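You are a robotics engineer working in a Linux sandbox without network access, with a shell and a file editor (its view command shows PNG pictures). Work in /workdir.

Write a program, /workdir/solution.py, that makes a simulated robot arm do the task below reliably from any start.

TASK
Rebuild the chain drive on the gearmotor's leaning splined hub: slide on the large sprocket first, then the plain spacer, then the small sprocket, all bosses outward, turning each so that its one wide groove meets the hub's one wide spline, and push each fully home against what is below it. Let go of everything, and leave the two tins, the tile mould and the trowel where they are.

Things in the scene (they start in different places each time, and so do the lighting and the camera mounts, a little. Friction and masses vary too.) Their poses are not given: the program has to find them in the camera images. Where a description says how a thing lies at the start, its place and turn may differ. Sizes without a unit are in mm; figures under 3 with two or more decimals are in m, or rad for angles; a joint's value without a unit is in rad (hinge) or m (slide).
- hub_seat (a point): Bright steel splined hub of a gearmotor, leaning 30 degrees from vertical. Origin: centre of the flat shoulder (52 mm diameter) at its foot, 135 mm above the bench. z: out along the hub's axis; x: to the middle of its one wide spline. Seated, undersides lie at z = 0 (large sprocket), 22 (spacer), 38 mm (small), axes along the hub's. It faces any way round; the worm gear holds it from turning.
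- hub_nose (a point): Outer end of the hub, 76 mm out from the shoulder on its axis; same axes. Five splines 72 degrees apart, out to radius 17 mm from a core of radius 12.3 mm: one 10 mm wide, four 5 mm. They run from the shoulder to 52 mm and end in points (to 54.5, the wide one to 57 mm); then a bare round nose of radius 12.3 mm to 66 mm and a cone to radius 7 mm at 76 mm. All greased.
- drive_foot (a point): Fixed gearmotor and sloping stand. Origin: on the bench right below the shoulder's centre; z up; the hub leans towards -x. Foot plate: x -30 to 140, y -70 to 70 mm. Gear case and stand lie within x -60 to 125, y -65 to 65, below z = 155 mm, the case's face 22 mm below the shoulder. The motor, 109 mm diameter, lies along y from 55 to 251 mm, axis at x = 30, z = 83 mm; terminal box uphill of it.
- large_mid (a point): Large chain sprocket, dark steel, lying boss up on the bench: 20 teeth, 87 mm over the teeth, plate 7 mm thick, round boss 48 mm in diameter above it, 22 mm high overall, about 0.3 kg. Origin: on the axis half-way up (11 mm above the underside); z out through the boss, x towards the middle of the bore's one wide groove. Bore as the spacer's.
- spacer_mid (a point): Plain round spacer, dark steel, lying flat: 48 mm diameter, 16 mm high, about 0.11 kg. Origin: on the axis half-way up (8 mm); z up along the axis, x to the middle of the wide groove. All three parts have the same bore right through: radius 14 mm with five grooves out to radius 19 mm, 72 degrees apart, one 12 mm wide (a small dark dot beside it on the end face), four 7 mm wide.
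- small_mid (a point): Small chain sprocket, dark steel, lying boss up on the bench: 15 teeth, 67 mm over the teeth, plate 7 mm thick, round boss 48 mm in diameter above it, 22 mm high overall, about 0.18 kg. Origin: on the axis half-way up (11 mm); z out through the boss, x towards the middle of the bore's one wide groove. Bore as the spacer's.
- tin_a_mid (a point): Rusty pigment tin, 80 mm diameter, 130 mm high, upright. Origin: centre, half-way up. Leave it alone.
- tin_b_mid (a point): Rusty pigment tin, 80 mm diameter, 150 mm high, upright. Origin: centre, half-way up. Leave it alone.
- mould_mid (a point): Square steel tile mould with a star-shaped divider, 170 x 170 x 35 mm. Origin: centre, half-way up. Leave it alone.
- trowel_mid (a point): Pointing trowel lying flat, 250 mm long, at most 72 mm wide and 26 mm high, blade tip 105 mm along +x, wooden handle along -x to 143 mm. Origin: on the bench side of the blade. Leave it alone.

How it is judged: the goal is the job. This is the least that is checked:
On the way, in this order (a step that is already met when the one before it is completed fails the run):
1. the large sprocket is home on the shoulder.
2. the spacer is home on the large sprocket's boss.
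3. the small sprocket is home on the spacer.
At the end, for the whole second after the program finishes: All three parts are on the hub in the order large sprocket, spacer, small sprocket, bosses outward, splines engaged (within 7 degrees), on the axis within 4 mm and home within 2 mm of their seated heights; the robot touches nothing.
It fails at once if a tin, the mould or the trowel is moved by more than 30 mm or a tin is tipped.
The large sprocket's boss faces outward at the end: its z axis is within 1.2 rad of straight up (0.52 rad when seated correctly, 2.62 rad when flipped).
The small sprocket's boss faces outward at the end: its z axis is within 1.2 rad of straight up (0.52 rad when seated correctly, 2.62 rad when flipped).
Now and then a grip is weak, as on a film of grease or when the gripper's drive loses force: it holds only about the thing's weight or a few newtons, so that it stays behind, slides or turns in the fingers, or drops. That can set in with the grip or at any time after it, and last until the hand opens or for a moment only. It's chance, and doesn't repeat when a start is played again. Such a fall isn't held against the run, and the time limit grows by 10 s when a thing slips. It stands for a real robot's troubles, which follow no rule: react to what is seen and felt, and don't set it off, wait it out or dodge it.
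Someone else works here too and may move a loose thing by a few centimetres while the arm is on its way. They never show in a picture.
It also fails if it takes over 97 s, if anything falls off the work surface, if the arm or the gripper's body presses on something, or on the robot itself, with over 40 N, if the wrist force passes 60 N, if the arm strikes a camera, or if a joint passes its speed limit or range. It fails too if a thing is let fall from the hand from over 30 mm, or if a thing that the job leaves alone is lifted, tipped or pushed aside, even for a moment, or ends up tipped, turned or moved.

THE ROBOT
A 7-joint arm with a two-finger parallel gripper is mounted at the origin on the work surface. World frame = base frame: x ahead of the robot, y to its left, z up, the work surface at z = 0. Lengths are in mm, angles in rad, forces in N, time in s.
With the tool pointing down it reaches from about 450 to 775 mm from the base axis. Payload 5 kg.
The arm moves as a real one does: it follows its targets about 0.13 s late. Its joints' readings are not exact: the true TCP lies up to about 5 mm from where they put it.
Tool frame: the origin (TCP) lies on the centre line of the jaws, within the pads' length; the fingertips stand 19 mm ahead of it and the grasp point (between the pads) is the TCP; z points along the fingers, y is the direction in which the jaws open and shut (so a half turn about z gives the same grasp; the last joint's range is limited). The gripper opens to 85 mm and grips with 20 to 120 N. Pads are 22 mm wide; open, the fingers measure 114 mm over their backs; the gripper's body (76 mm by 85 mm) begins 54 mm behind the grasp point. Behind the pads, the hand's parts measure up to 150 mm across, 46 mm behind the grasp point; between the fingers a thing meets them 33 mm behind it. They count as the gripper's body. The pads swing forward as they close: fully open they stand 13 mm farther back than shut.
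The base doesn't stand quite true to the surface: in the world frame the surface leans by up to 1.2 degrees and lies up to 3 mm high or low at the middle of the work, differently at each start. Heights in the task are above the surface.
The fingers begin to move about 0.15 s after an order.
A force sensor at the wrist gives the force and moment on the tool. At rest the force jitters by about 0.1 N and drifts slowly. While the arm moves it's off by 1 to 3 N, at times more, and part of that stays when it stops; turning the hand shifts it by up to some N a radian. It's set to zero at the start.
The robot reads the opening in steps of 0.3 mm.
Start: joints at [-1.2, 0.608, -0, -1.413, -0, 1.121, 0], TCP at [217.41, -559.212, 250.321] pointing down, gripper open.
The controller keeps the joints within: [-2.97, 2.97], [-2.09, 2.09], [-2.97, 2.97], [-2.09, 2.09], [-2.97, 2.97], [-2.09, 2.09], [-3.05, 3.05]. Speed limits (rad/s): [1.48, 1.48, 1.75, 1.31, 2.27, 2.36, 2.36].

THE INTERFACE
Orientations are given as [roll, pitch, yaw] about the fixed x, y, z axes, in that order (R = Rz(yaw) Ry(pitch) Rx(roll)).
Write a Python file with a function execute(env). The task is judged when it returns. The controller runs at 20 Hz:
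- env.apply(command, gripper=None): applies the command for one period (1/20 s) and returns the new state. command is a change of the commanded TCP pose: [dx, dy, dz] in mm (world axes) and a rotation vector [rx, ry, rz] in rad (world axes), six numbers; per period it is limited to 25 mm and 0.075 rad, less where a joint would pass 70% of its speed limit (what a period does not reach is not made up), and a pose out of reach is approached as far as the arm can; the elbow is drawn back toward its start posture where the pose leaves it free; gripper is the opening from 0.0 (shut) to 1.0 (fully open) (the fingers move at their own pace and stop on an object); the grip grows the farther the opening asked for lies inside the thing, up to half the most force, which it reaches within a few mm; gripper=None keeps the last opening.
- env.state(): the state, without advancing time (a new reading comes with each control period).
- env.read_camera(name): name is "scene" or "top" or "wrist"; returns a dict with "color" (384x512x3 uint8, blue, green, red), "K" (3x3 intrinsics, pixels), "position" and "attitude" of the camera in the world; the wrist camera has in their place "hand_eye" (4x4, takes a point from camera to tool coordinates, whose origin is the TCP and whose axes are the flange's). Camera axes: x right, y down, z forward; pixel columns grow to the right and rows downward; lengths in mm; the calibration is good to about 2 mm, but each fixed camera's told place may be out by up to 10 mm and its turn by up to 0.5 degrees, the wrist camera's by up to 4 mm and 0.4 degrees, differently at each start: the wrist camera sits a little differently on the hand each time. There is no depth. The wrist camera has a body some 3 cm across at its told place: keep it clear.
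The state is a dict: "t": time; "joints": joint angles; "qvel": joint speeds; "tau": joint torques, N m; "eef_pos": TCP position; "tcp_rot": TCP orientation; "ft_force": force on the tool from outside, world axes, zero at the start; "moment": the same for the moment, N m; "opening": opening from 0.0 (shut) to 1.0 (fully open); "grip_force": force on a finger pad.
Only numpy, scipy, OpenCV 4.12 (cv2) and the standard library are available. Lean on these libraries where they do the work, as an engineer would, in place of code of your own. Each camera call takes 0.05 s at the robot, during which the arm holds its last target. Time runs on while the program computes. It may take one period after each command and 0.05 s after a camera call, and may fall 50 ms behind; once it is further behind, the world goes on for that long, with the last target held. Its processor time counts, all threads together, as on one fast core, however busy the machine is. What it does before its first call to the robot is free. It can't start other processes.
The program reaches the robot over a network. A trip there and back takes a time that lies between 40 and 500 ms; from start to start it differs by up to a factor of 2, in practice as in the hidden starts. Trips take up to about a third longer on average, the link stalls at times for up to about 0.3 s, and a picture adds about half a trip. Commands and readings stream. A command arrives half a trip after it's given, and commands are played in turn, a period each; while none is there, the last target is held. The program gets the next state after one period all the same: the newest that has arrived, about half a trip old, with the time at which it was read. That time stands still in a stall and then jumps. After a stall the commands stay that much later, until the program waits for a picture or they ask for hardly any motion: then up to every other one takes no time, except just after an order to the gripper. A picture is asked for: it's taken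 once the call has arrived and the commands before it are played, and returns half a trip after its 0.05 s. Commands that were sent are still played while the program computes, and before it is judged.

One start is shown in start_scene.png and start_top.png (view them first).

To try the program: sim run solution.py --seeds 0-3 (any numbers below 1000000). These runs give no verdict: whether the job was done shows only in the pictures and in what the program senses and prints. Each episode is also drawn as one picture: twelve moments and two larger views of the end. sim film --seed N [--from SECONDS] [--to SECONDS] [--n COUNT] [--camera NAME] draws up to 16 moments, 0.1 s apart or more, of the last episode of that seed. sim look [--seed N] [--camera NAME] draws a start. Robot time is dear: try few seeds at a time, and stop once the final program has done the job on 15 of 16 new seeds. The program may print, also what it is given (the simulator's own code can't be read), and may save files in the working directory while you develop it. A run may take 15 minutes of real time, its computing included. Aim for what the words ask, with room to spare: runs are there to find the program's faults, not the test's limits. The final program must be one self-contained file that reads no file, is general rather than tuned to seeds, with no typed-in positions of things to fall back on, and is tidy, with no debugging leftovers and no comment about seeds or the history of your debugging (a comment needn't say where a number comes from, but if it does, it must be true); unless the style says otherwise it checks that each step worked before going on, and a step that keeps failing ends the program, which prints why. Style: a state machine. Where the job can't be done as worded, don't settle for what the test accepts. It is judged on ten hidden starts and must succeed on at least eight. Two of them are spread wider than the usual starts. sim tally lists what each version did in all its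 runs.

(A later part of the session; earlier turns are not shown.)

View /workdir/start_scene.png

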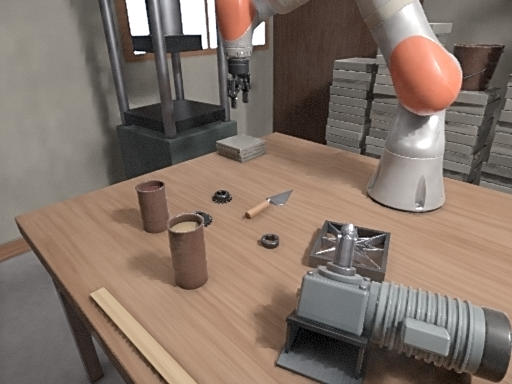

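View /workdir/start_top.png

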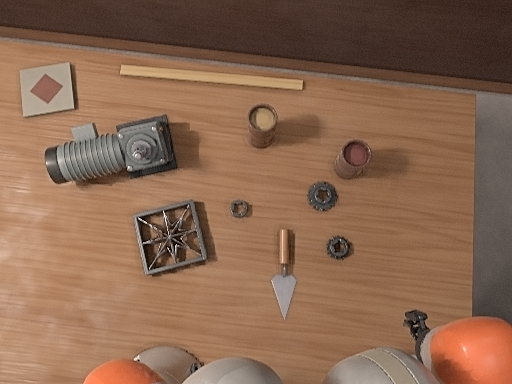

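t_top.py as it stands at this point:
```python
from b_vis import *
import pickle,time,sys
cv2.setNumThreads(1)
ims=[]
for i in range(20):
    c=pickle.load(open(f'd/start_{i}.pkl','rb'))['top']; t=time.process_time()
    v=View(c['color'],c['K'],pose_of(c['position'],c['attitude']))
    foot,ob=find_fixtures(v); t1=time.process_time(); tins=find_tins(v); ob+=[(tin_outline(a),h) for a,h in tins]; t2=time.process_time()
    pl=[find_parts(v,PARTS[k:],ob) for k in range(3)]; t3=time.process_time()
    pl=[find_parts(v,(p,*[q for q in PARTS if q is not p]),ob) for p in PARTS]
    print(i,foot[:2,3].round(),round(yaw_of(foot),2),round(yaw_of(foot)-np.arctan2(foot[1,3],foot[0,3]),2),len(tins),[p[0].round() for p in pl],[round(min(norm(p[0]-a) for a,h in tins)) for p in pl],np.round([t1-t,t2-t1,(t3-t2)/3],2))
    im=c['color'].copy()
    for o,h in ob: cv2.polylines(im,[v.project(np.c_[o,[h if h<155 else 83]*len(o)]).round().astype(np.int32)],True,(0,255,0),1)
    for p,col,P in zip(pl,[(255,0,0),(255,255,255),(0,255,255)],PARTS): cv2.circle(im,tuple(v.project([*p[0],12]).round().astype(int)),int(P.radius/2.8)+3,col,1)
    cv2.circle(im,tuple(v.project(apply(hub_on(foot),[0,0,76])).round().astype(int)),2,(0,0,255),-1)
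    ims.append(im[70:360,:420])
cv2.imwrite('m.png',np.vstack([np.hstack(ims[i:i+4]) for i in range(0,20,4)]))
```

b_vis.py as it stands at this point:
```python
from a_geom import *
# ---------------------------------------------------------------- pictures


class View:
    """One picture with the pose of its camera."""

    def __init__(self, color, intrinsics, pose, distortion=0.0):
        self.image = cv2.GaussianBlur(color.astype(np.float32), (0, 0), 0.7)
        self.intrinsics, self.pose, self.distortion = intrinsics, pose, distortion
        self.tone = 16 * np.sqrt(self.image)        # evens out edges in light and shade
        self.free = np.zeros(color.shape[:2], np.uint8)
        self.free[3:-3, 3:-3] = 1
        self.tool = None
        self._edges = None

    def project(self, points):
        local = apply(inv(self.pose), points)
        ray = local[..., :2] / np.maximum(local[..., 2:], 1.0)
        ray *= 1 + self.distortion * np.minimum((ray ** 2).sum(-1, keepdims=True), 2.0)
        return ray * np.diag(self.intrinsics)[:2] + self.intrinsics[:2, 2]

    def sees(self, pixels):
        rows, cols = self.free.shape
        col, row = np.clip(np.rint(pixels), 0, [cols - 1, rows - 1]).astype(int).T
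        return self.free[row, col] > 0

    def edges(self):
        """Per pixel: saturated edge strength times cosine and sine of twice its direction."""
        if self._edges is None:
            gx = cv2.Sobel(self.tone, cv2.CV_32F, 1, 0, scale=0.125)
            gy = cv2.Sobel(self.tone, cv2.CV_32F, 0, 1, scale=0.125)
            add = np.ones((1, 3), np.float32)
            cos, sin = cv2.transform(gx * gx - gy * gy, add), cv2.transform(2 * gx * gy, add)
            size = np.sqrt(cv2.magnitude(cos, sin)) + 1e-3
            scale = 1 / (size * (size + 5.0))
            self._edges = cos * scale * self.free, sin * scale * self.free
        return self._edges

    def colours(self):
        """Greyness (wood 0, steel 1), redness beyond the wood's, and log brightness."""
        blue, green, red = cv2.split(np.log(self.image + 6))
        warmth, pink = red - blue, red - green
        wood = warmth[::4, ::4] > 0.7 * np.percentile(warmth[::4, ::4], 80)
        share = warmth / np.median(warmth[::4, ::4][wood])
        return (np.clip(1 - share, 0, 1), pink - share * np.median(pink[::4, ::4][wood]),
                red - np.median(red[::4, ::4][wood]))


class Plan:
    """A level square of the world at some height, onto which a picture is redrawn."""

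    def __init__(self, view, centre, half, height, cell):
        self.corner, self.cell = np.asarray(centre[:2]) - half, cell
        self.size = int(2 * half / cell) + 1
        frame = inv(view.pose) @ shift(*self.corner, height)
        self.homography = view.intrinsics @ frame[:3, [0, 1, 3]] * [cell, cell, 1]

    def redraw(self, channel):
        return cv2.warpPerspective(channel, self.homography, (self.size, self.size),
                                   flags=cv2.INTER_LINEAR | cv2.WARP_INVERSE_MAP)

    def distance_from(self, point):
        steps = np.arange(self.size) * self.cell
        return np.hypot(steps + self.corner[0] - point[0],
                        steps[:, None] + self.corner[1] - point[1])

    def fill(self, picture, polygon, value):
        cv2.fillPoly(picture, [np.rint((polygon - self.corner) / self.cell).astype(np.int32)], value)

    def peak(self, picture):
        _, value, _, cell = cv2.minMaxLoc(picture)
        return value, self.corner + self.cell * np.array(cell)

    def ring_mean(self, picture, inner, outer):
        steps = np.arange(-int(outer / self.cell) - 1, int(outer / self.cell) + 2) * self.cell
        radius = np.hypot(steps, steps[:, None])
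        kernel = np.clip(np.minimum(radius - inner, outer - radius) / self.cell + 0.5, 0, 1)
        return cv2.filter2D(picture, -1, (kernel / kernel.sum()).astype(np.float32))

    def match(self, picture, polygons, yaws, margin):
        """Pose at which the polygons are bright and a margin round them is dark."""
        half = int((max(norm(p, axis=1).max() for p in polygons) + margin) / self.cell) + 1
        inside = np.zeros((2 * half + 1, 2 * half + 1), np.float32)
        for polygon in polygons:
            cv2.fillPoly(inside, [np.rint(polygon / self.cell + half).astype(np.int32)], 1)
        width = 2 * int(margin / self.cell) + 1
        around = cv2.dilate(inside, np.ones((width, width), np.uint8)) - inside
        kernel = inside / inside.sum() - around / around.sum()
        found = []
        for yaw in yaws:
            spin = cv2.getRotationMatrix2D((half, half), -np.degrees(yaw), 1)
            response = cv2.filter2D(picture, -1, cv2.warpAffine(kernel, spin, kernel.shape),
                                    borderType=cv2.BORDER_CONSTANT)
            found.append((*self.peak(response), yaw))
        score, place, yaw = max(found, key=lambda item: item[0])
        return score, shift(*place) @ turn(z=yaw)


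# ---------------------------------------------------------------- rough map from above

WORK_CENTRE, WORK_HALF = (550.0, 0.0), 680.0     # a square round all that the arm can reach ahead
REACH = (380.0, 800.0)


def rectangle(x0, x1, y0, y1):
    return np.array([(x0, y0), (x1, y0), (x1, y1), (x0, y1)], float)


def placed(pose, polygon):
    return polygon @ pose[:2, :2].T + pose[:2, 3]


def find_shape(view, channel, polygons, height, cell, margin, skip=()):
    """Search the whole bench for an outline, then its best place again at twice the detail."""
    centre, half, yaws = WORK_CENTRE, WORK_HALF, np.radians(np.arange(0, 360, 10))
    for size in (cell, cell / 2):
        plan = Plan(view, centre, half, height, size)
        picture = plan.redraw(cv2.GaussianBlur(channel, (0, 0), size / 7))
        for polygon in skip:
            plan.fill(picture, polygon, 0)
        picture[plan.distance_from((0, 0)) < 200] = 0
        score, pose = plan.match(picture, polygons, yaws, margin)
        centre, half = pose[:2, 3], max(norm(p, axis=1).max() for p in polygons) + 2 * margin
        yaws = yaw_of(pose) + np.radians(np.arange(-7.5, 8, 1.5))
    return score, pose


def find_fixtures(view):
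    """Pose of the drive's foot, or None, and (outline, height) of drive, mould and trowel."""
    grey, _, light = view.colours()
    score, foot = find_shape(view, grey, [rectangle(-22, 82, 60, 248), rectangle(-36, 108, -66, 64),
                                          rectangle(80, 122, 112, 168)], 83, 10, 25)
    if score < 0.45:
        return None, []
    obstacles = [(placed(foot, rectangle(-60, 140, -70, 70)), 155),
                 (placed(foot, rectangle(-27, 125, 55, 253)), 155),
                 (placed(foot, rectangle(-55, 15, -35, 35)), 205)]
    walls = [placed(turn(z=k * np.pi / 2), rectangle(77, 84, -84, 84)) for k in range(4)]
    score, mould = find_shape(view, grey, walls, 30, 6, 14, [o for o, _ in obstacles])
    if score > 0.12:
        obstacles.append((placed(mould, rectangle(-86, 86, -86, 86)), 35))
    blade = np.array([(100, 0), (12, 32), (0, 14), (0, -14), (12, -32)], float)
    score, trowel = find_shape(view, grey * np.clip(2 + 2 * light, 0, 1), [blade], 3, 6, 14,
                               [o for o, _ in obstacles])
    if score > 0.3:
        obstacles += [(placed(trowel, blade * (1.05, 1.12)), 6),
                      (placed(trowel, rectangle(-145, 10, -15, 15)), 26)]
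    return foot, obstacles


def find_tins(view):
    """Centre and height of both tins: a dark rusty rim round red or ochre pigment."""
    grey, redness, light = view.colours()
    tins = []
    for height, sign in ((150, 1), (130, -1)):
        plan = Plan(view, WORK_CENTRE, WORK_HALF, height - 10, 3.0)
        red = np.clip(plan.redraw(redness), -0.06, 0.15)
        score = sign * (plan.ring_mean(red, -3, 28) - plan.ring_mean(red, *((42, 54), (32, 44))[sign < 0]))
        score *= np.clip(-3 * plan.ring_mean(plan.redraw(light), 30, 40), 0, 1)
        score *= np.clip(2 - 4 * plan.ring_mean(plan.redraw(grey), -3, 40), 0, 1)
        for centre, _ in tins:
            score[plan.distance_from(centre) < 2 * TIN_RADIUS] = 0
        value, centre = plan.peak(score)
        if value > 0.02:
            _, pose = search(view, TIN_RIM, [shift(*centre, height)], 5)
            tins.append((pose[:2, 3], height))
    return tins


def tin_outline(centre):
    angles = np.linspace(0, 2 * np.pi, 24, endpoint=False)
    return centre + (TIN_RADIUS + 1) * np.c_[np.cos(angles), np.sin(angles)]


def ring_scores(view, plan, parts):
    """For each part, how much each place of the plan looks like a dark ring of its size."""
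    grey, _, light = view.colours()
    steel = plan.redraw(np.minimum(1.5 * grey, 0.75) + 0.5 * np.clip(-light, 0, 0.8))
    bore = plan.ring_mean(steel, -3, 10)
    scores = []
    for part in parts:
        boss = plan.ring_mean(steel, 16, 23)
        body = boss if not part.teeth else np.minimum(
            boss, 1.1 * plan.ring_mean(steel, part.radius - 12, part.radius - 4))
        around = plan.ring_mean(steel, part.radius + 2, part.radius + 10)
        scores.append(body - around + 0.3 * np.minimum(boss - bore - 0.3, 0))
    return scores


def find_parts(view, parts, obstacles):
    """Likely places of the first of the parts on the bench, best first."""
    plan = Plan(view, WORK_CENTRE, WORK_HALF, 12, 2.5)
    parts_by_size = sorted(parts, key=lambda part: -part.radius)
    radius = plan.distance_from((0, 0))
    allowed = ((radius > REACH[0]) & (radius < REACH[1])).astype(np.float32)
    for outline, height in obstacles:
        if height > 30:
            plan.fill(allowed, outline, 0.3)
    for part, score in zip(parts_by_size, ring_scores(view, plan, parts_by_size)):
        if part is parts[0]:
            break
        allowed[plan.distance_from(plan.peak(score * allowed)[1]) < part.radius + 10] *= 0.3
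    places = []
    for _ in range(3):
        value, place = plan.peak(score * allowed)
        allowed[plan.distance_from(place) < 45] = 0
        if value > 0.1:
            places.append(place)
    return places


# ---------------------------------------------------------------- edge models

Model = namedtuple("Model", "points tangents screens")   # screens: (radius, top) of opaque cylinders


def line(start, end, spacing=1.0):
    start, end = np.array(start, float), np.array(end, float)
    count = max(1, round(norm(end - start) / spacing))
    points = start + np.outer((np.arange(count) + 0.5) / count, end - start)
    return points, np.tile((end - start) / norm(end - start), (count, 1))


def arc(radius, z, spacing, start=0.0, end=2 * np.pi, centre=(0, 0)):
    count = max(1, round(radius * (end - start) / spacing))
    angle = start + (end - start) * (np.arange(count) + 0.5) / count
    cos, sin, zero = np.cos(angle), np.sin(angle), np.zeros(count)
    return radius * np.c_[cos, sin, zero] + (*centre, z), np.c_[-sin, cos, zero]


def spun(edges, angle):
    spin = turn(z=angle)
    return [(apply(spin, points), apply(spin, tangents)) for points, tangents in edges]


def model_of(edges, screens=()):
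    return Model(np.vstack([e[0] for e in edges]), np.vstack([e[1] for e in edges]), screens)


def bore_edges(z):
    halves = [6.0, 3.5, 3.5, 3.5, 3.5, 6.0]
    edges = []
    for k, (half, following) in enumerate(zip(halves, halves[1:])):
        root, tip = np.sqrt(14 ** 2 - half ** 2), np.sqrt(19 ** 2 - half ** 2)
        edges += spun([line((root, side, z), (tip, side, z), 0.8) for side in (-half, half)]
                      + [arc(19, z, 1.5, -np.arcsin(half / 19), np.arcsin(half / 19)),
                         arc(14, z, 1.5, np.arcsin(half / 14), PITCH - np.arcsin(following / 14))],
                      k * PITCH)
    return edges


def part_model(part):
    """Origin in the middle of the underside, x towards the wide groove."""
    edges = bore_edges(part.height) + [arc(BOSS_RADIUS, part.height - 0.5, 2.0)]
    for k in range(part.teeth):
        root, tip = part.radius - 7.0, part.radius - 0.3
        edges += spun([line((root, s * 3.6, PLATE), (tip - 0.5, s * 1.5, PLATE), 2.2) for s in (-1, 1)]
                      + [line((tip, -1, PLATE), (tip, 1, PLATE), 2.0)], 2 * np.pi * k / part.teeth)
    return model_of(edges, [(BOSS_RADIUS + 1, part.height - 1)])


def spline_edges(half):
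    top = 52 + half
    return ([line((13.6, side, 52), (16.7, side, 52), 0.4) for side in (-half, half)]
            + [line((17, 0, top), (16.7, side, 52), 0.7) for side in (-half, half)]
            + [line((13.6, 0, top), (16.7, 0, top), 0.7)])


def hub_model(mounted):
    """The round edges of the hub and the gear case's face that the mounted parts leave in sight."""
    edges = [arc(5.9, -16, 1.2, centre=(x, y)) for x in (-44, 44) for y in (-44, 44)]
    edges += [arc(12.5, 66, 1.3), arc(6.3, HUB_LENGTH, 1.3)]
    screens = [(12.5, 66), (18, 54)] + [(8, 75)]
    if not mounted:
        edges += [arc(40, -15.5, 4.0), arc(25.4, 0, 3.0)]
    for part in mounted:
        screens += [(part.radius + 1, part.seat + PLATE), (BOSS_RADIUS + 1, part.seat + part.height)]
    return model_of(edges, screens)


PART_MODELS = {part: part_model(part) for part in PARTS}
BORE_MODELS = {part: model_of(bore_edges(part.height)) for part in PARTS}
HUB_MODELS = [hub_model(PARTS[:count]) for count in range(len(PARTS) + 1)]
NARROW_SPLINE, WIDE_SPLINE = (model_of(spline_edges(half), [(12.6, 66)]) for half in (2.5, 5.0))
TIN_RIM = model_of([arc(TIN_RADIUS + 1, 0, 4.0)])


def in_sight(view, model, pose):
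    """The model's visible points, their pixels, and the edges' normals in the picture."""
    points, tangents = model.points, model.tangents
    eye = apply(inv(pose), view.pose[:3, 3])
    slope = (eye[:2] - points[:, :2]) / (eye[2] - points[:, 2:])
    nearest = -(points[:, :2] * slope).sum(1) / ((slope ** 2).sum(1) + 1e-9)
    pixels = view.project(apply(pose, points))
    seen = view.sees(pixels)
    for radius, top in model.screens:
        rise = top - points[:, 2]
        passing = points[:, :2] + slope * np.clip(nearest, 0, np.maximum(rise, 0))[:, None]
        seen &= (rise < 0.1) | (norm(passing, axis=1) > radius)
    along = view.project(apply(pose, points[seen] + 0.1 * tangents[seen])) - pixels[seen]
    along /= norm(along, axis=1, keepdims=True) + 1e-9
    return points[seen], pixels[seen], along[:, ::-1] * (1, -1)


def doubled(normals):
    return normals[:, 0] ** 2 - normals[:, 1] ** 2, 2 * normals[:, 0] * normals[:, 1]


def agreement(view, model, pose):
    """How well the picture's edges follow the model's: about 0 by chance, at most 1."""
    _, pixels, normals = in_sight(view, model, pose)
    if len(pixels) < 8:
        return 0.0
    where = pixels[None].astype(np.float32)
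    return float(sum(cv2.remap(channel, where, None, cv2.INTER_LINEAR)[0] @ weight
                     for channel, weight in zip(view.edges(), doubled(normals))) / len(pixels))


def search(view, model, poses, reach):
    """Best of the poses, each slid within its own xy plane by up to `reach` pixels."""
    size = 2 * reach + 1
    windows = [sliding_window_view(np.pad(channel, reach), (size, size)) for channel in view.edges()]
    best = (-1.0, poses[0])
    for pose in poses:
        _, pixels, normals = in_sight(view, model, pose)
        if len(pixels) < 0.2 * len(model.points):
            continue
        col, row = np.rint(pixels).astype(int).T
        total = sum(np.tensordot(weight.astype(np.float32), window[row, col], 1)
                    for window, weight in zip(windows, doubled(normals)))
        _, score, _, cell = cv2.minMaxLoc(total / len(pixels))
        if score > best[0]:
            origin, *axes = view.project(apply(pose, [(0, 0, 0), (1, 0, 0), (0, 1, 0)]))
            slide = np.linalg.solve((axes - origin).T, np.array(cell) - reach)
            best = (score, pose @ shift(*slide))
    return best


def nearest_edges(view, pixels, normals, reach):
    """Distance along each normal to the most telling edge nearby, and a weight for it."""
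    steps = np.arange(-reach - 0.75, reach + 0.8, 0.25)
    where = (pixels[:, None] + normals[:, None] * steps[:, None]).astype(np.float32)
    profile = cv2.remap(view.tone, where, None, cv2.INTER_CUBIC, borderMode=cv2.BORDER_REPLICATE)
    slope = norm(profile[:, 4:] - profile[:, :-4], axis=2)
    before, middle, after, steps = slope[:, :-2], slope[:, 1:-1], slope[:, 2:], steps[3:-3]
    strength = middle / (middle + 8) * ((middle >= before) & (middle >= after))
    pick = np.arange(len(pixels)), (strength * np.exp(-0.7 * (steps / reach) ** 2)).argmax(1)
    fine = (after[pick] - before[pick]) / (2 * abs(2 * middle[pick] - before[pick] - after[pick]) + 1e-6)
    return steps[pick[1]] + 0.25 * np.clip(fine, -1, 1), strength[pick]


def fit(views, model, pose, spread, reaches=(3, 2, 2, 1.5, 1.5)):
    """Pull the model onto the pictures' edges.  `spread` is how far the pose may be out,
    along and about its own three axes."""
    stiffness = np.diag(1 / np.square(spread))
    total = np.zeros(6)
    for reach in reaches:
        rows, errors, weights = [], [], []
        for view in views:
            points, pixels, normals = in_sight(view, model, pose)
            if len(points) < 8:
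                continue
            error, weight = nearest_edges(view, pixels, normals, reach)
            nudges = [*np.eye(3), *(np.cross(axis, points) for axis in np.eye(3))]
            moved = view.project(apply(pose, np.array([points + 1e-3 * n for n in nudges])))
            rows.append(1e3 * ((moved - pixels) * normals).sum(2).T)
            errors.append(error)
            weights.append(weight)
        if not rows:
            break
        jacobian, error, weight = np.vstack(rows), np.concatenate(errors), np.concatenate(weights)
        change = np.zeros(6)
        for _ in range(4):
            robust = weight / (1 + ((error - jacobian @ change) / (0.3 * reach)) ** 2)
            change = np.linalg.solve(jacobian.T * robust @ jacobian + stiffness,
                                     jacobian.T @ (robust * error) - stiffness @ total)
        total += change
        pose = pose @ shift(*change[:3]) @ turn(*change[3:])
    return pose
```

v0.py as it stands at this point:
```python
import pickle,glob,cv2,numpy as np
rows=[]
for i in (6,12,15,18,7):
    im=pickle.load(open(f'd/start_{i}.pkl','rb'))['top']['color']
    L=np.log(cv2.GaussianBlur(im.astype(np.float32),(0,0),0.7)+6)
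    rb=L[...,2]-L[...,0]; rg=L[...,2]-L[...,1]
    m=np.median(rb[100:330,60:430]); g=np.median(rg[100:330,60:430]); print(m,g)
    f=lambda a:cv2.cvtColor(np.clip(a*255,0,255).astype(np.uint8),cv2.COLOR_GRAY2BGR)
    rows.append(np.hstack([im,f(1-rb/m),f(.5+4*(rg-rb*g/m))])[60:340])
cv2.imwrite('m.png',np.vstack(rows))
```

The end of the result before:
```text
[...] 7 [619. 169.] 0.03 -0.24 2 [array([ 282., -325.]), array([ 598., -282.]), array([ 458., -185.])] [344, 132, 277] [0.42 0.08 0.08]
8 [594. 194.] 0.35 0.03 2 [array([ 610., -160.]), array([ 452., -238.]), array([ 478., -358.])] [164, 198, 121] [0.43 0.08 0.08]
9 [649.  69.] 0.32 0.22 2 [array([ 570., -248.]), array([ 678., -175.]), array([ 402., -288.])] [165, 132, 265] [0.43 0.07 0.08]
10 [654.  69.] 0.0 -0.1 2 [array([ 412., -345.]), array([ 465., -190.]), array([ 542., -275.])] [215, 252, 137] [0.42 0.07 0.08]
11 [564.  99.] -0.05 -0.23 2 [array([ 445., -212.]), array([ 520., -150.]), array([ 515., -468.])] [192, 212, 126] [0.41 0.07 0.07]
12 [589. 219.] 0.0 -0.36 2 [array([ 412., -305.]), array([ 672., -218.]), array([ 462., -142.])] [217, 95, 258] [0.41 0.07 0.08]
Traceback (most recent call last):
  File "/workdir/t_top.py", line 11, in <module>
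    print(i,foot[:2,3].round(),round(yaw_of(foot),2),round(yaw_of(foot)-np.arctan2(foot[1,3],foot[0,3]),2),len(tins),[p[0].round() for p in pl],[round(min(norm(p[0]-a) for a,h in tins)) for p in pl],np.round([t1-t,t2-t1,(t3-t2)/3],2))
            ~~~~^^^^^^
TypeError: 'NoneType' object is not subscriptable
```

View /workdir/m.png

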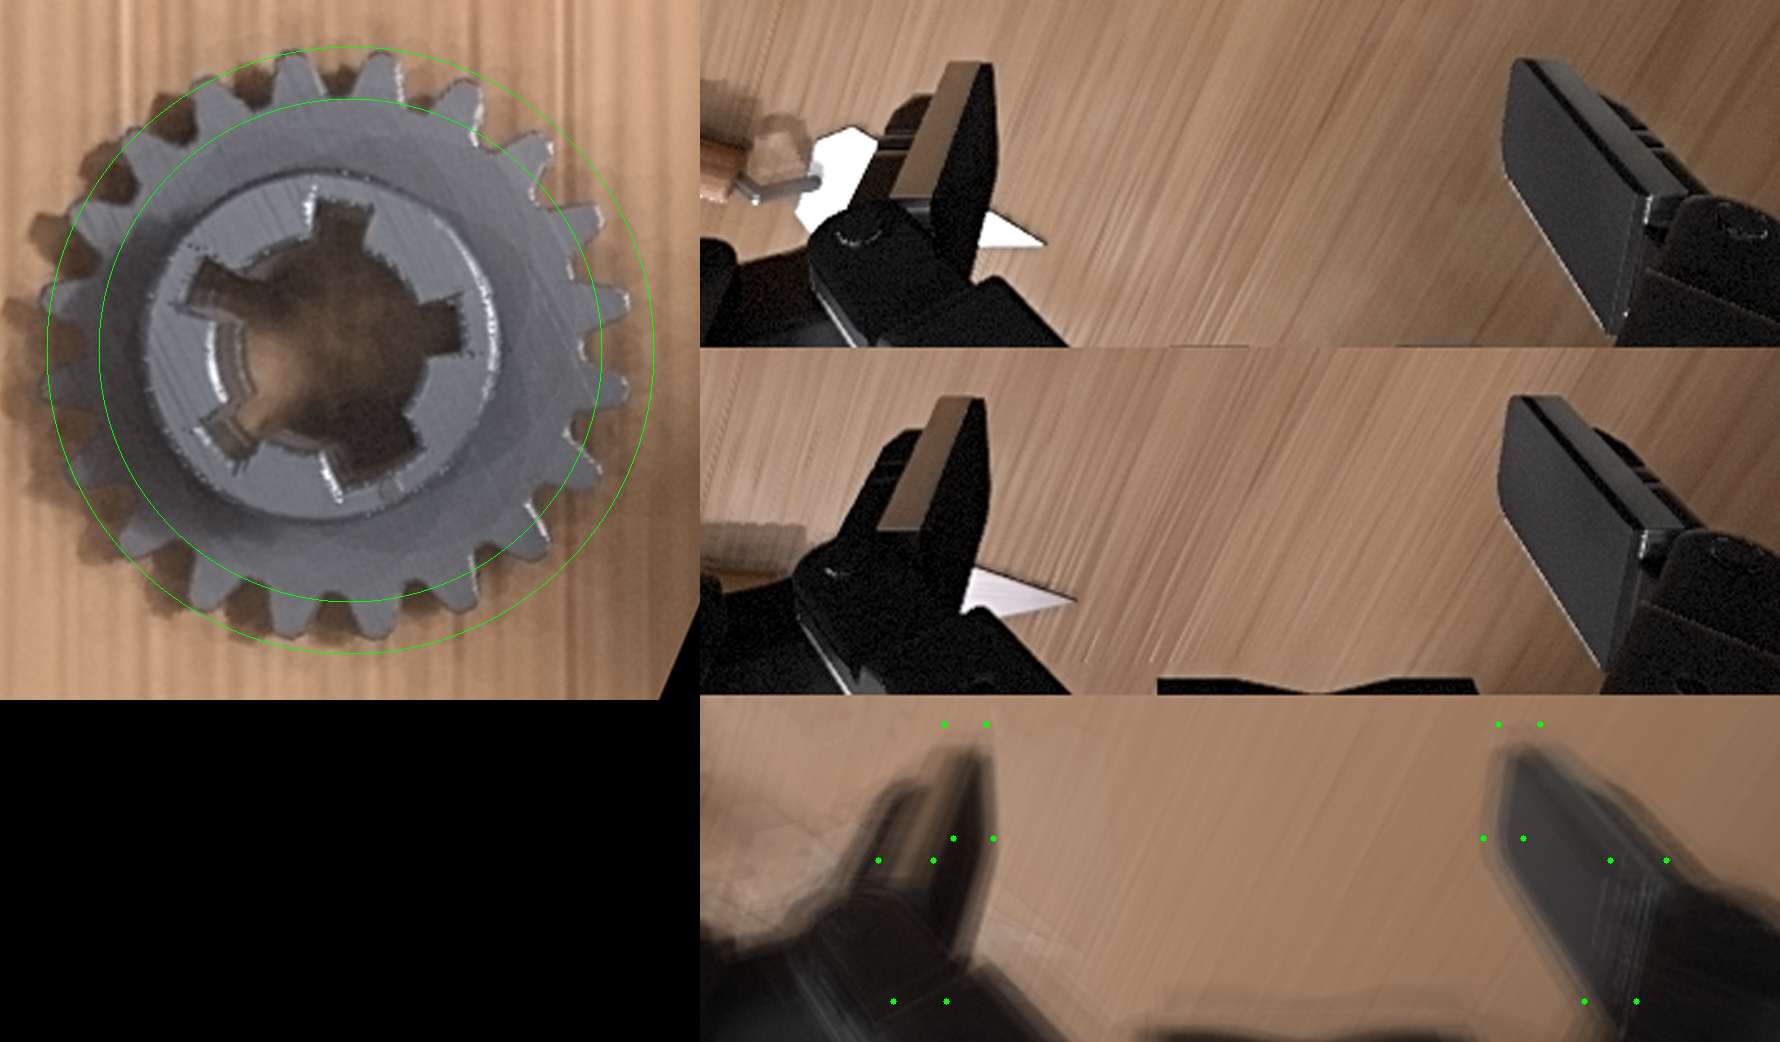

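```bash
cd /workdir; python3 - <<'E'
s=open('b_vis.py').read()
a=s.index('def find_shape'); b=s.index('    obstacles = [(placed(foot, rectangle(-60')
s=s[:a]+'''def block(x0, x1, y0, y1, z0, z1):
    return np.array([(x, y, z) for x in (x0, x1) for y in (y0, y1) for z in (z0, z1)], float)


def hull(points):
    return cv2.convexHull(points.astype(np.float32))[:, 0]


DRIVE_SOLIDS = (block(-30, 140, -70, 70, 0, 8),
                apply(hub_on(np.eye(4)), block(-53, 53, -53, 53, -110, -23)),
                np.array([(30 + 52 * np.cos(a), y, 83 + 52 * np.sin(a))
                          for a in np.arange(24) * np.pi / 12 for y in (70, 251)]))


def find_shape(view, channel, polygons, height, cell, margin, radii, skip=()):
    """Search the bench between two radii for an outline, then its best place in more detail."""
    centre, half, yaws = WORK_CENTRE, WORK_HALF, np.radians(np.arange(0, 360, 10))
    for size in (cell, cell / 2):
        plan = Plan(view, centre, half, height, size)
        picture = plan.redraw(cv2.GaussianBlur(channel, (0, 0), size / 7))
        for polygon in skip:
            plan.fill(picture, polygon, 0)
        score, pose = plan.match(picture, polygons, yaws, margin, plan.between(radii))
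        centre, half = pose[:2, 3], max(norm(p, axis=1).max() for p in polygons) + 2 * margin
        yaws = yaw_of(pose) + np.radians(np.arange(-7.5, 8, 1.5))
    return score, pose


def find_drive(view, grey):
    """Pose of the drive's foot, or None: a flat outline first, then the silhouette as seen."""
    steel = np.clip(3 * grey - 1.2, 0, 1)
    outline = [rectangle(-22, 82, 60, 248), rectangle(-50, 95, -66, 64), rectangle(80, 122, 112, 168)]
    _, foot = find_shape(view, steel, outline, 83, 10, 25, (REACH[0] + 50, REACH[1] + 50))
    eye = apply(inv(foot), view.pose[:3, 3])
    outline = [hull(eye[:2] + (solid - eye)[:, :2] * (83 - eye[2]) / (solid - eye)[:, 2:])
               for solid in DRIVE_SOLIDS]
    plan = Plan(view, foot[:2, 3], 330, 83, 3.0)
    score, foot = plan.match(plan.redraw(steel), outline,
                             yaw_of(foot) + np.radians(np.arange(-9, 9.1, 1.5)), 15)
    return foot if score > 0.5 else None


def find_fixtures(view):
    """Pose of the drive's foot, or None, and (outline, height) of drive, mould and trowel."""
    grey, _, light = view.colours()
    foot = find_drive(view, grey)
    if foot is None:
        return None, []
'''+s[b:]
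s=s.replace("30, 6, 14, [o for","30, 6, 14, NEAR_REACH, [o for").replace("""3, 6, 14,
                               [o for""","""3, 6, 14,
                               NEAR_REACH, [o for""")
s=s.replace("REACH = (380.0, 800.0)\n","REACH = (380.0, 800.0)                           # from the base axis\nNEAR_REACH = (260.0, 820.0)\n")
s=s.replace("def match(self, picture, polygons, yaws, margin):","def match(self, picture, polygons, yaws, margin, allowed=1.0):").replace("self.peak(response)","self.peak(response * allowed)")
s=s.replace("    def fill(self","""    def between(self, radii):
        radius = self.distance_from((0, 0))
        return ((radius > radii[0]) & (radius < radii[1])).astype(np.float32)

    def fill(self""")
s=s.replace("""    radius = plan.distance_from((0, 0))
    allowed = ((radius > REACH[0]) & (radius < REACH[1])).astype(np.float32)
""","    allowed = plan.between(REACH)\n")
open('b_vis.py','w').write(s)
E
OPENBLAS_NUM_THREADS=1 python3 t_top.py
```

View /workdir/m.png

```text
0 [643.  74.] -0.05 -0.17 2 [array([ 460., -145.]), array([ 502., -260.]), array([ 530., -438.])] [266, 151, 113] [0.48 0.08 0.07]
1 [614. 204.] 0.52 0.2 2 [array([ 540., -118.]), array([ 518., -400.]), array([ 672., -172.])] [240, 88, 130] [0.46 0.07 0.08]
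2 [608.  80.] 0.0 -0.13 2 [array([ 538., -388.]), array([ 668., -180.]), array([ 420., -272.])] [111, 159, 267] [0.51 0.08 0.08]
3 [578.  61.] 0.27 0.17 2 [array([ 500., -290.]), array([530., -92.]), array([ 545., -180.])] [194, 241, 226] [0.52 0.08 0.08]
4 [654. 113.] -0.03 -0.2 2 [array([ 595., -280.]), array([ 528., -445.]), array([565., -62.])] [114, 114, 183] [0.49 0.08 0.08]
5 [648. 166.] 0.12 -0.13 2 [array([ 582., -252.]), array([ 382., -242.]), array([ 462., -180.])] [159, 289, 277] [0.49 0.07 0.07]
6 [618.  86.] 0.17 0.04 2 [array([ 540., -280.]), array([ 440., -502.]), array([545., -52.])] [125, 202, 247] [0.47 0.07 0.08]
7 [629. 187.] 0.12 -0.17 2 [array([ 282., -325.]), array([ 598., -282.]), array([ 458., -185.])] [344, 132, 277] [0.46 0.07 0.07]
8 [603. 197.] 0.4 0.09 2 [array([ 610., -160.]), array([ 452., -238.]), array([ 478., -358.])] [164, 198, 121] [0.46 0.07 0.07]
9 [659.  79.] 0.38 0.26 2 [array([ 570., -248.]), array([ 678., -175.]), array([ 402., -288.])] [165, 132, 265] [0.45 0.07 0.07]
10 [661.  63.] 0.0 -0.09 2 [array([ 412., -345.]), array([ 465., -190.]), array([ 542., -275.])] [215, 252, 137] [0.45 0.07 0.07]
11 [570. 114.] -0.05 -0.25 2 [array([ 445., -212.]), array([ 520., -150.]), array([ 515., -468.])] [192, 212, 126] [0.46 0.07 0.07]
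12 [598. 200.] 0.04 -0.28 2 [array([ 412., -305.]), array([ 672., -218.]), array([ 462., -142.])] [217, 95, 258] [0.46 0.07 0.07]
13 [664. 184.] 0.1 -0.17 2 [array([ 495., -105.]), array([ 692., -198.]), array([ 418., -335.])] [302, 129, 251] [0.46 0.07 0.07]
14 [642. 101.] 0.47 0.32 2 [array([ 402., -412.]), array([ 680., -192.]), array([ 552., -162.])] [213, 110, 217] [0.46 0.07 0.07]
15 [635. 177.] -0.08 -0.35 2 [array([ 478., -240.]), array([ 610., -188.]), array([515., -65.])] [193, 146, 263] [0.46 0.07 0.07]
16 [621.  93.] 0.17 0.03 2 [array([ 522., -165.]), array([ 410., -260.]), array([ 520., -498.])] [219, 252, 112] [0.46 0.07 0.07]
17 [641.  64.] 0.17 0.08 2 [array([ 322., -400.]), array([ 415., -142.]), array([ 600., -192.])] [226, 286, 154] [0.46 0.07 0.07]
18 [613. 157.] 0.0 -0.25 2 [array([ 620., -150.]), array([ 420., -395.]), array([ 408., -225.])] [158, 231, 272] [0.46 0.07 0.07]
19 [618. 200.] 0.03 -0.29 2 [array([ 635., -198.]), array([ 538., -418.]), array([ 490., -222.])] [139, 130, 192] [0.47 0.07 0.07]
```

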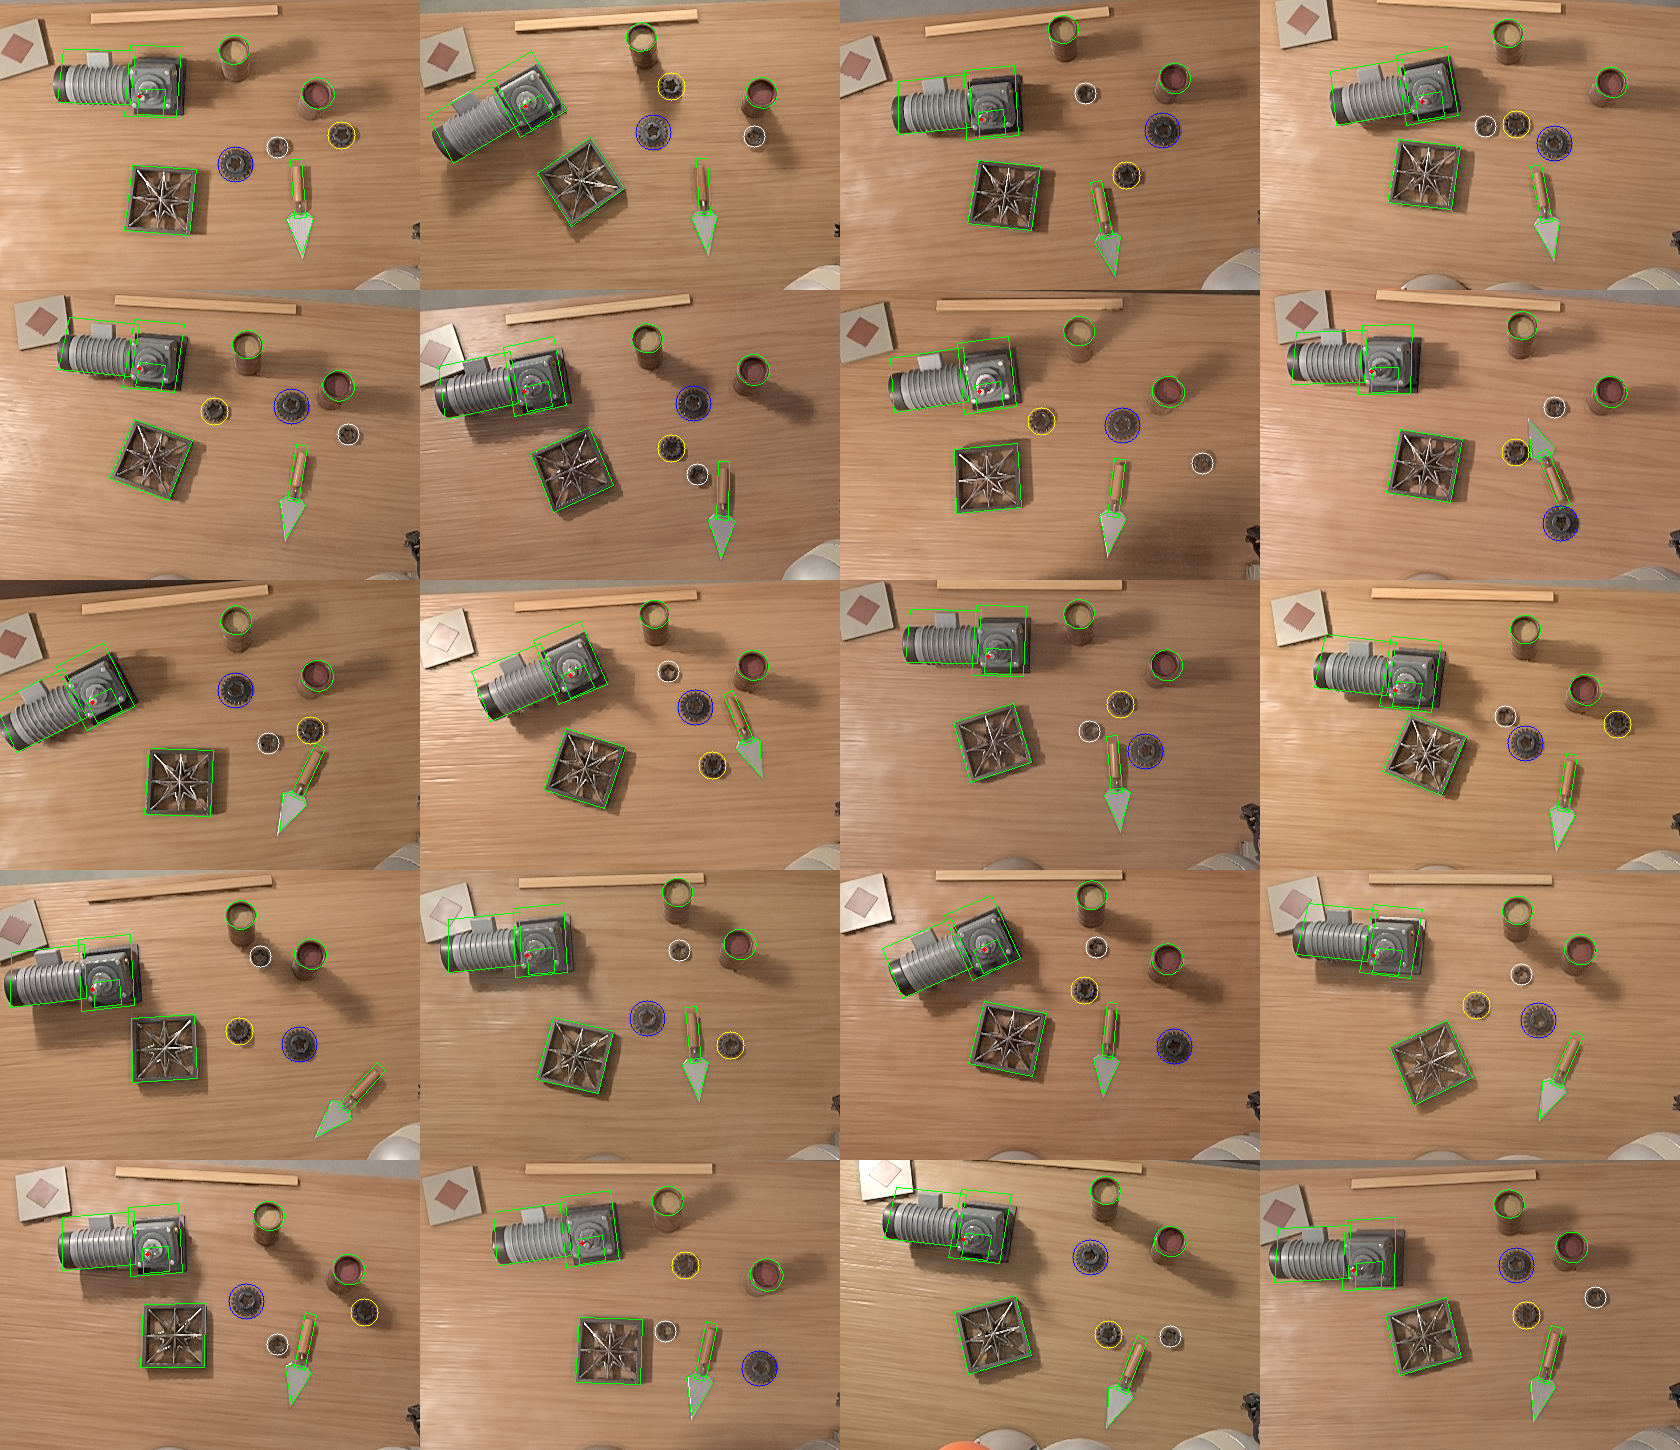

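```bash
cd /workdir; cat > c_fine.py <<'E'
from b_vis import *
# ---------------------------------------------------------------- exact poses from the wrist

LYING = (20, 20, 10, 0.02, 0.02, 0.5)       # spreads for fit()
LOOSE = (20, 20, 20, 0.3, 0.3, 0.5)


def fit_part(view, part, guesses, reach, spread):
    """Pose of a part near one of the guesses, its score, and the lead of the chosen wide groove."""
    model = PART_MODELS[part]
    pose = fit([view], model, search(view, model, guesses, reach)[1], spread, (3, 2, 2))
    scores = [agreement(view, BORE_MODELS[part], pose @ turn(z=k * PITCH)) for k in range(5)]
    pose = fit([view], model, pose @ turn(z=np.argmax(scores) * PITCH), spread, (2, 1.5, 1.5))
    scores = [agreement(view, BORE_MODELS[part], pose @ turn(z=k * PITCH)) for k in range(5)]
    return pose, min(agreement(view, model, pose), 1.3 * scores[0]), scores[0] - max(scores[1:])


def every_turn(pose):
    return [pose @ turn(z=angle) for angle in np.arange(0, PITCH, PITCH / 24)]


def find_lying_part(view, part, near, radius):
    """fit_part() for a part on the bench within `radius` of a point."""
    plan = Plan(view, near, radius + 60, near[2] + 10, 1.5)
    score = ring_scores(view, plan, [part])[0]
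    _, centre = plan.peak(np.where(plan.distance_from(near) < radius, score, -1))
    return fit_part(view, part, every_turn(shift(*centre, near[2])), 12, LYING)


def spline_turns(views, hub):
    """(score, turn) for each of the five splines taken as the wide one, best first."""
    steps = 360
    narrow, wide = (sum(turning_agreement(view, model, hub, steps) for view in views) / len(views)
                    for model in (NARROW_SPLINE, WIDE_SPLINE))
    total = wide + sum(np.roll(narrow, -k * steps // 5) for k in range(1, 5))
    near = (total.argmax() + np.arange(5)[:, None] * steps // 5 + np.arange(-2, 3)) % steps
    weights = np.maximum(total[near[0]] - total[near[0]].min(), 1e-6)
    first = total.argmax() + np.average(np.arange(-2, 3), weights=weights)
    return sorted(((total[cells].max(), wrap(2 * np.pi * first / steps + k * PITCH))
                   for k, cells in enumerate(near)), reverse=True)


E
python3 - <<'E'
s=open('b_vis.py').read()
s=s.replace('''"""The model's visible points, their''','''"""Which of the model's points are visible, their''').replace("return points[seen], pixels[seen]","return seen, pixels[seen]")
s=s.replace("""            points, pixels, normals = in_sight(view, model, pose)
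""","""            seen, pixels, normals = in_sight(view, model, pose)
            points = model.points[seen]
""")
a=s.index('def agreement'); b=s.index('def search')
s=s[:a]+'''def edge_support(view, model, pose):
    """Which points are visible, and for those how well an edge in the picture follows the model."""
    seen, pixels, normals = in_sight(view, model, pose)
    if not seen.any():
        return seen, np.zeros(0)
    where = pixels[None].astype(np.float32)
    return seen, sum(cv2.remap(channel, where, None, cv2.INTER_LINEAR)[0] * weight
                     for channel, weight in zip(view.edges(), doubled(normals)))


def agreement(view, model, pose):
    """Mean support of the model's edges: about 0 by chance, at most 1."""
    _, support = edge_support(view, model, pose)
    return float(support.sum() / max(len(support), 0.3 * len(model.points)))


def turning_agreement(view, model, pose, steps):
    """Mean support at each of `steps` turns about the pose's z axis; hidden points count as 0."""
    spins = Rotation.from_euler("z", np.arange(steps)[:, None] * 2 * np.pi / steps).as_matrix()
    points, tangents = ((v @ spins.transpose(0, 2, 1)).reshape(-1, 3) for v in model[:2])
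    seen, support = edge_support(view, Model(points, tangents, model.screens), pose)
    scores = np.zeros(len(points))
    scores[seen] = support
    return scores.reshape(steps, -1).mean(1)


'''+s[b:]
open('b_vis.py','w').write(s)
E
cat > d_kin.py <<'E'
from c_fine import *
# ---------------------------------------------------------------- the arm

PERIOD = 0.05
HOME = np.array([-1.2, 0.608, 0.0, -1.413, 0.0, 1.121, 0.0])
JOINT_RANGE = np.array([2.97, 2.09, 2.97, 2.09, 2.97, 2.09, 3.05])
JOINT_SPEED = np.array([1.48, 1.48, 1.75, 1.31, 2.27, 2.36, 2.36])
JOINT_AXES = np.array([(0, 0, 1), (0, 1, 0), (0, 0, 1), (0, -1, 0), (0, 0, 1), (0, 1, 0), (0, 0, 1)], float)
LINKS = (360.0, 0.0, 420.0, 0.0, 400.0, 0.0, 280.4)
WRIST_SPAN = (421.0, 805.0)     # distances from shoulder to wrist that keep the elbow in range


def kinematics(joints):
    """Tool pose and Jacobian (m and rad)."""
    rotation, position, axes, origins = np.eye(3), np.zeros(3), [], []
    for angle, axis, length in zip(joints, JOINT_AXES, LINKS):
        axes.append(rotation @ axis)
        origins.append(position)
        rotation = rotation @ cv2.Rodrigues(axis * angle)[0]
        position = position + length * rotation[:, 2]
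    pose = shift(*position)
    pose[:3, :3] = rotation
    return pose, np.vstack([np.cross(axes, position - origins).T / 1000, np.transpose(axes)])


def follow(joints, goal, pull=0.02):
    """Joints for a nearby pose, the elbow drawn towards its start posture as the controller does."""
    for share in (pull, 0.0):
        pose, jacobian = kinematics(joints)
        drift = share * (HOME - joints)
        error = difference(goal, pose) / (1000, 1000, 1000, 1, 1, 1) - jacobian @ drift
        joints = joints + drift + jacobian.T @ np.linalg.solve(
            jacobian @ jacobian.T + 1e-5 * np.eye(6), error)
    return joints


E
cat > t2.py <<'E'
from d_kin import *
import pickle,time
np.set_printoptions(precision=3,suppress=True,linewidth=200)
pics,log=pickle.load(open('d/p1.pkl','rb'))
s=log[0][2]; print(kinematics(s['joints'])[0][:3,3]-s['eef_pos'])
for pull in (.01,.02,.03):
  q=HOME.copy(); t=time.time()
  for k,(p,r,s) in enumerate(log):
    q=follow(q,pose_of(s['eef_pos'],s['tcp_rot']),pull)
    if k%50==24: print(pull,k,q-s['joints'])
  print((time.time()-t)/len(log))
def V(i): n,c,s=pics[i]; return View(c['color'],c['K'],pose_of(s['eef_pos'],s['tcp_rot'])@c['hand_eye'])
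for i,p,n in((0,1,(518,-400,0)),(1,0,(540,-118,0)),(9,0,(540,-118,0)),(10,0,(540,-118,0)),(1,2,(540,-118,0)),(1,1,(540,-118,0))):
    t=time.time(); P,sc,l=find_lying_part(V(i),PARTS[p],n,60); print(P[:3,3],P[:2,2],yaw_of(P),sc,l,time.time()-t)
for i in range(2,9):
    t=time.time();v=V(i); sc,H=search(v,HUB_MODELS[0],[hub_on(shift(614,204)@turn(z=.52+d))@shift(z=z) for d in(-.06,-.03,0,.03,.06) for z in(-8,0,8)],50)
    H=fit([v],HUB_MODELS[0],H,LOOSE); print(i,round(sc,2),round(agreement(v,HUB_MODELS[0],H),2),H[:3,3],H[:3,2],np.array(spline_turns([v],H))[:2].ravel(),time.time()-t)
for i in range(6):
    o=pickle.load(open(f'd/start_{i}.pkl','rb')); vs=[View(c['color'],c['K'],pose_of(c['position'],c['attitude'])) for c in (o['top'],o['scene'])]
    for c,h in find_tins(vs[0]):
        e=vs[0].pose[:3,3]; zs=np.arange(110,175,2); print(h,zs[np.argmax([search(vs[1],TIN_RIM,[shift(*(e+(np.r_[c,h]-e)*(z-e[2])/(h-e[2])))],3)[0] for z in zs])],end='; ')
E
OPENBLAS_NUM_THREADS=1 python3 t2.py
```

```text
[-0. -0.  0.]
0.01 24 [-0.419  0.097  0.641 -0.    -0.45   0.071 -2.824]
0.01 74 [-0.519  0.184  0.731 -0.    -0.503  0.128 -2.742]
0.01 124 [-0.474  0.245  0.636 -0.    -1.069  0.206 -2.219]
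0.01 174 [-0.537  0.279  0.758 -0.    -1.054  0.242 -2.291]
0.01 224 [-0.48   0.386  0.774 -0.    -0.954  0.373 -2.454]
0.01 274 [-0.713  0.321  1.004 -0.    -1.19   0.242 -2.198]
0.01 324 [-0.941  0.246  1.284 -0.    -0.839  0.149 -2.474]
0.01 374 [-0.6    0.182  0.901 -0.    -0.945  0.198 -2.481]
0.01 424 [-0.557  0.179  0.838 -0.    -0.878  0.195 -2.528]
0.0004419133137089546
0.02 24 [-0.425  0.1    0.651 -0.    -0.458  0.073 -2.819]
0.02 74 [-0.534  0.196  0.756 -0.    -0.524  0.138 -2.727]
0.02 124 [-0.503  0.283  0.685 -0.    -1.13   0.245 -2.177]
0.02 174 [-0.547  0.294  0.777 -0.    -1.077  0.257 -2.276]
0.02 224 [-0.476  0.376  0.764 -0.    -0.943  0.363 -2.459]
0.02 274 [-0.71   0.316  0.997 -0.    -1.181  0.237 -2.203]
0.02 324 [-0.955  0.262  1.311 -0.    -0.864  0.162 -2.456]
0.02 374 [-0.604  0.186  0.908 -0.    -0.952  0.202 -2.476]
0.02 424 [-0.555  0.178  0.835 -0.    -0.875  0.194 -2.53 ]
0.00034070126887218494
0.03 24 [-0.43   0.102  0.659 -0.    -0.465  0.076 -2.814]
0.03 74 [-0.543  0.205  0.771 -0.    -0.537  0.145 -2.717]
0.03 124 [-0.515  0.302  0.708 -0.    -1.158  0.265 -2.159]
0.03 174 [-0.548  0.296  0.78  -0.    -1.081  0.26  -2.274]
0.03 224 [-0.473  0.367  0.754 -0.    -0.932  0.353 -2.464]
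0.03 274 [-0.712  0.319  1.001 -0.    -1.187  0.24  -2.2  ]
0.03 324 [-0.963  0.273  1.327 -0.    -0.879  0.17  -2.445]
0.03 374 [-0.603  0.185  0.905 -0.    -0.949  0.201 -2.478]
0.03 424 [-0.553  0.176  0.832 -0.    -0.872  0.192 -2.532]
0.00034369829115173627
[ 529.824 -411.881    4.282] [-0.    -0.003] 1.32599256679751 0.5947901168356008 0.1684405826418926 0.0381772518157959
[ 551.706 -124.585    3.353] [0.04  0.024] -1.1063286220408315 0.5567278876381146 0.16813248971736572 0.03741049766540527
[ 552.028 -124.172    4.21 ] [0.025 0.006] -1.1081368060480918 0.5914877136697305 0.183929184166785 0.044992923736572266
[ 552.73  -124.29     4.887] [0.018 0.001] -1.1080313899951448 0.6182885537135755 0.21466607390211334 0.04446530342102051
[ 541.576 -125.319    3.046] [-0.004 -0.007] -0.4587467065779779 0.1383682015114562 0.02955447642928523 0.03880929946899414
[ 547.423 -123.749   -9.438] [-0.002 -0.003] 0.2934110892439901 0.1617596059276782 0.054812592102475466 0.03165149688720703
2 0.51 0.66 [616.213 195.78  135.683] [-0.422 -0.251  0.871] [ 1.803 -1.164  1.21  -2.421] 0.08421611785888672
3 0.5 0.68 [616.581 196.063 135.715] [-0.423 -0.25   0.871] [ 1.574 -1.165  0.935 -2.422] 0.04667305946350098
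4 0.48 0.66 [616.621 196.16  135.771] [-0.422 -0.248  0.872] [ 1.064 -1.168  0.677  2.602] 0.05055880546569824
5 0.52 0.67 [616.413 195.879 135.833] [-0.423 -0.252  0.871] [ 1.563 -1.163  1.109 -2.419] 0.04608607292175293
6 0.51 0.63 [616.282 195.893 136.428] [-0.427 -0.255  0.868] [ 1.208  2.571  1.153 -2.455] 0.04675006866455078
7 0.38 0.52 [618.112 192.011 134.965] [-0.433 -0.241  0.869] [ 0.827  2.545  0.734 -1.225] 0.047022342681884766
8 0.49 0.63 [615.967 196.051 136.623] [-0.426 -0.256  0.868] [ 1.147 -1.199  1.115  2.571] 0.054952144622802734
150 146; 130 168; 150 112; 130 134; 150 124; 130 140; 150 130; 130 150; 150 122; 130 158; 150 118; 130 152;
```

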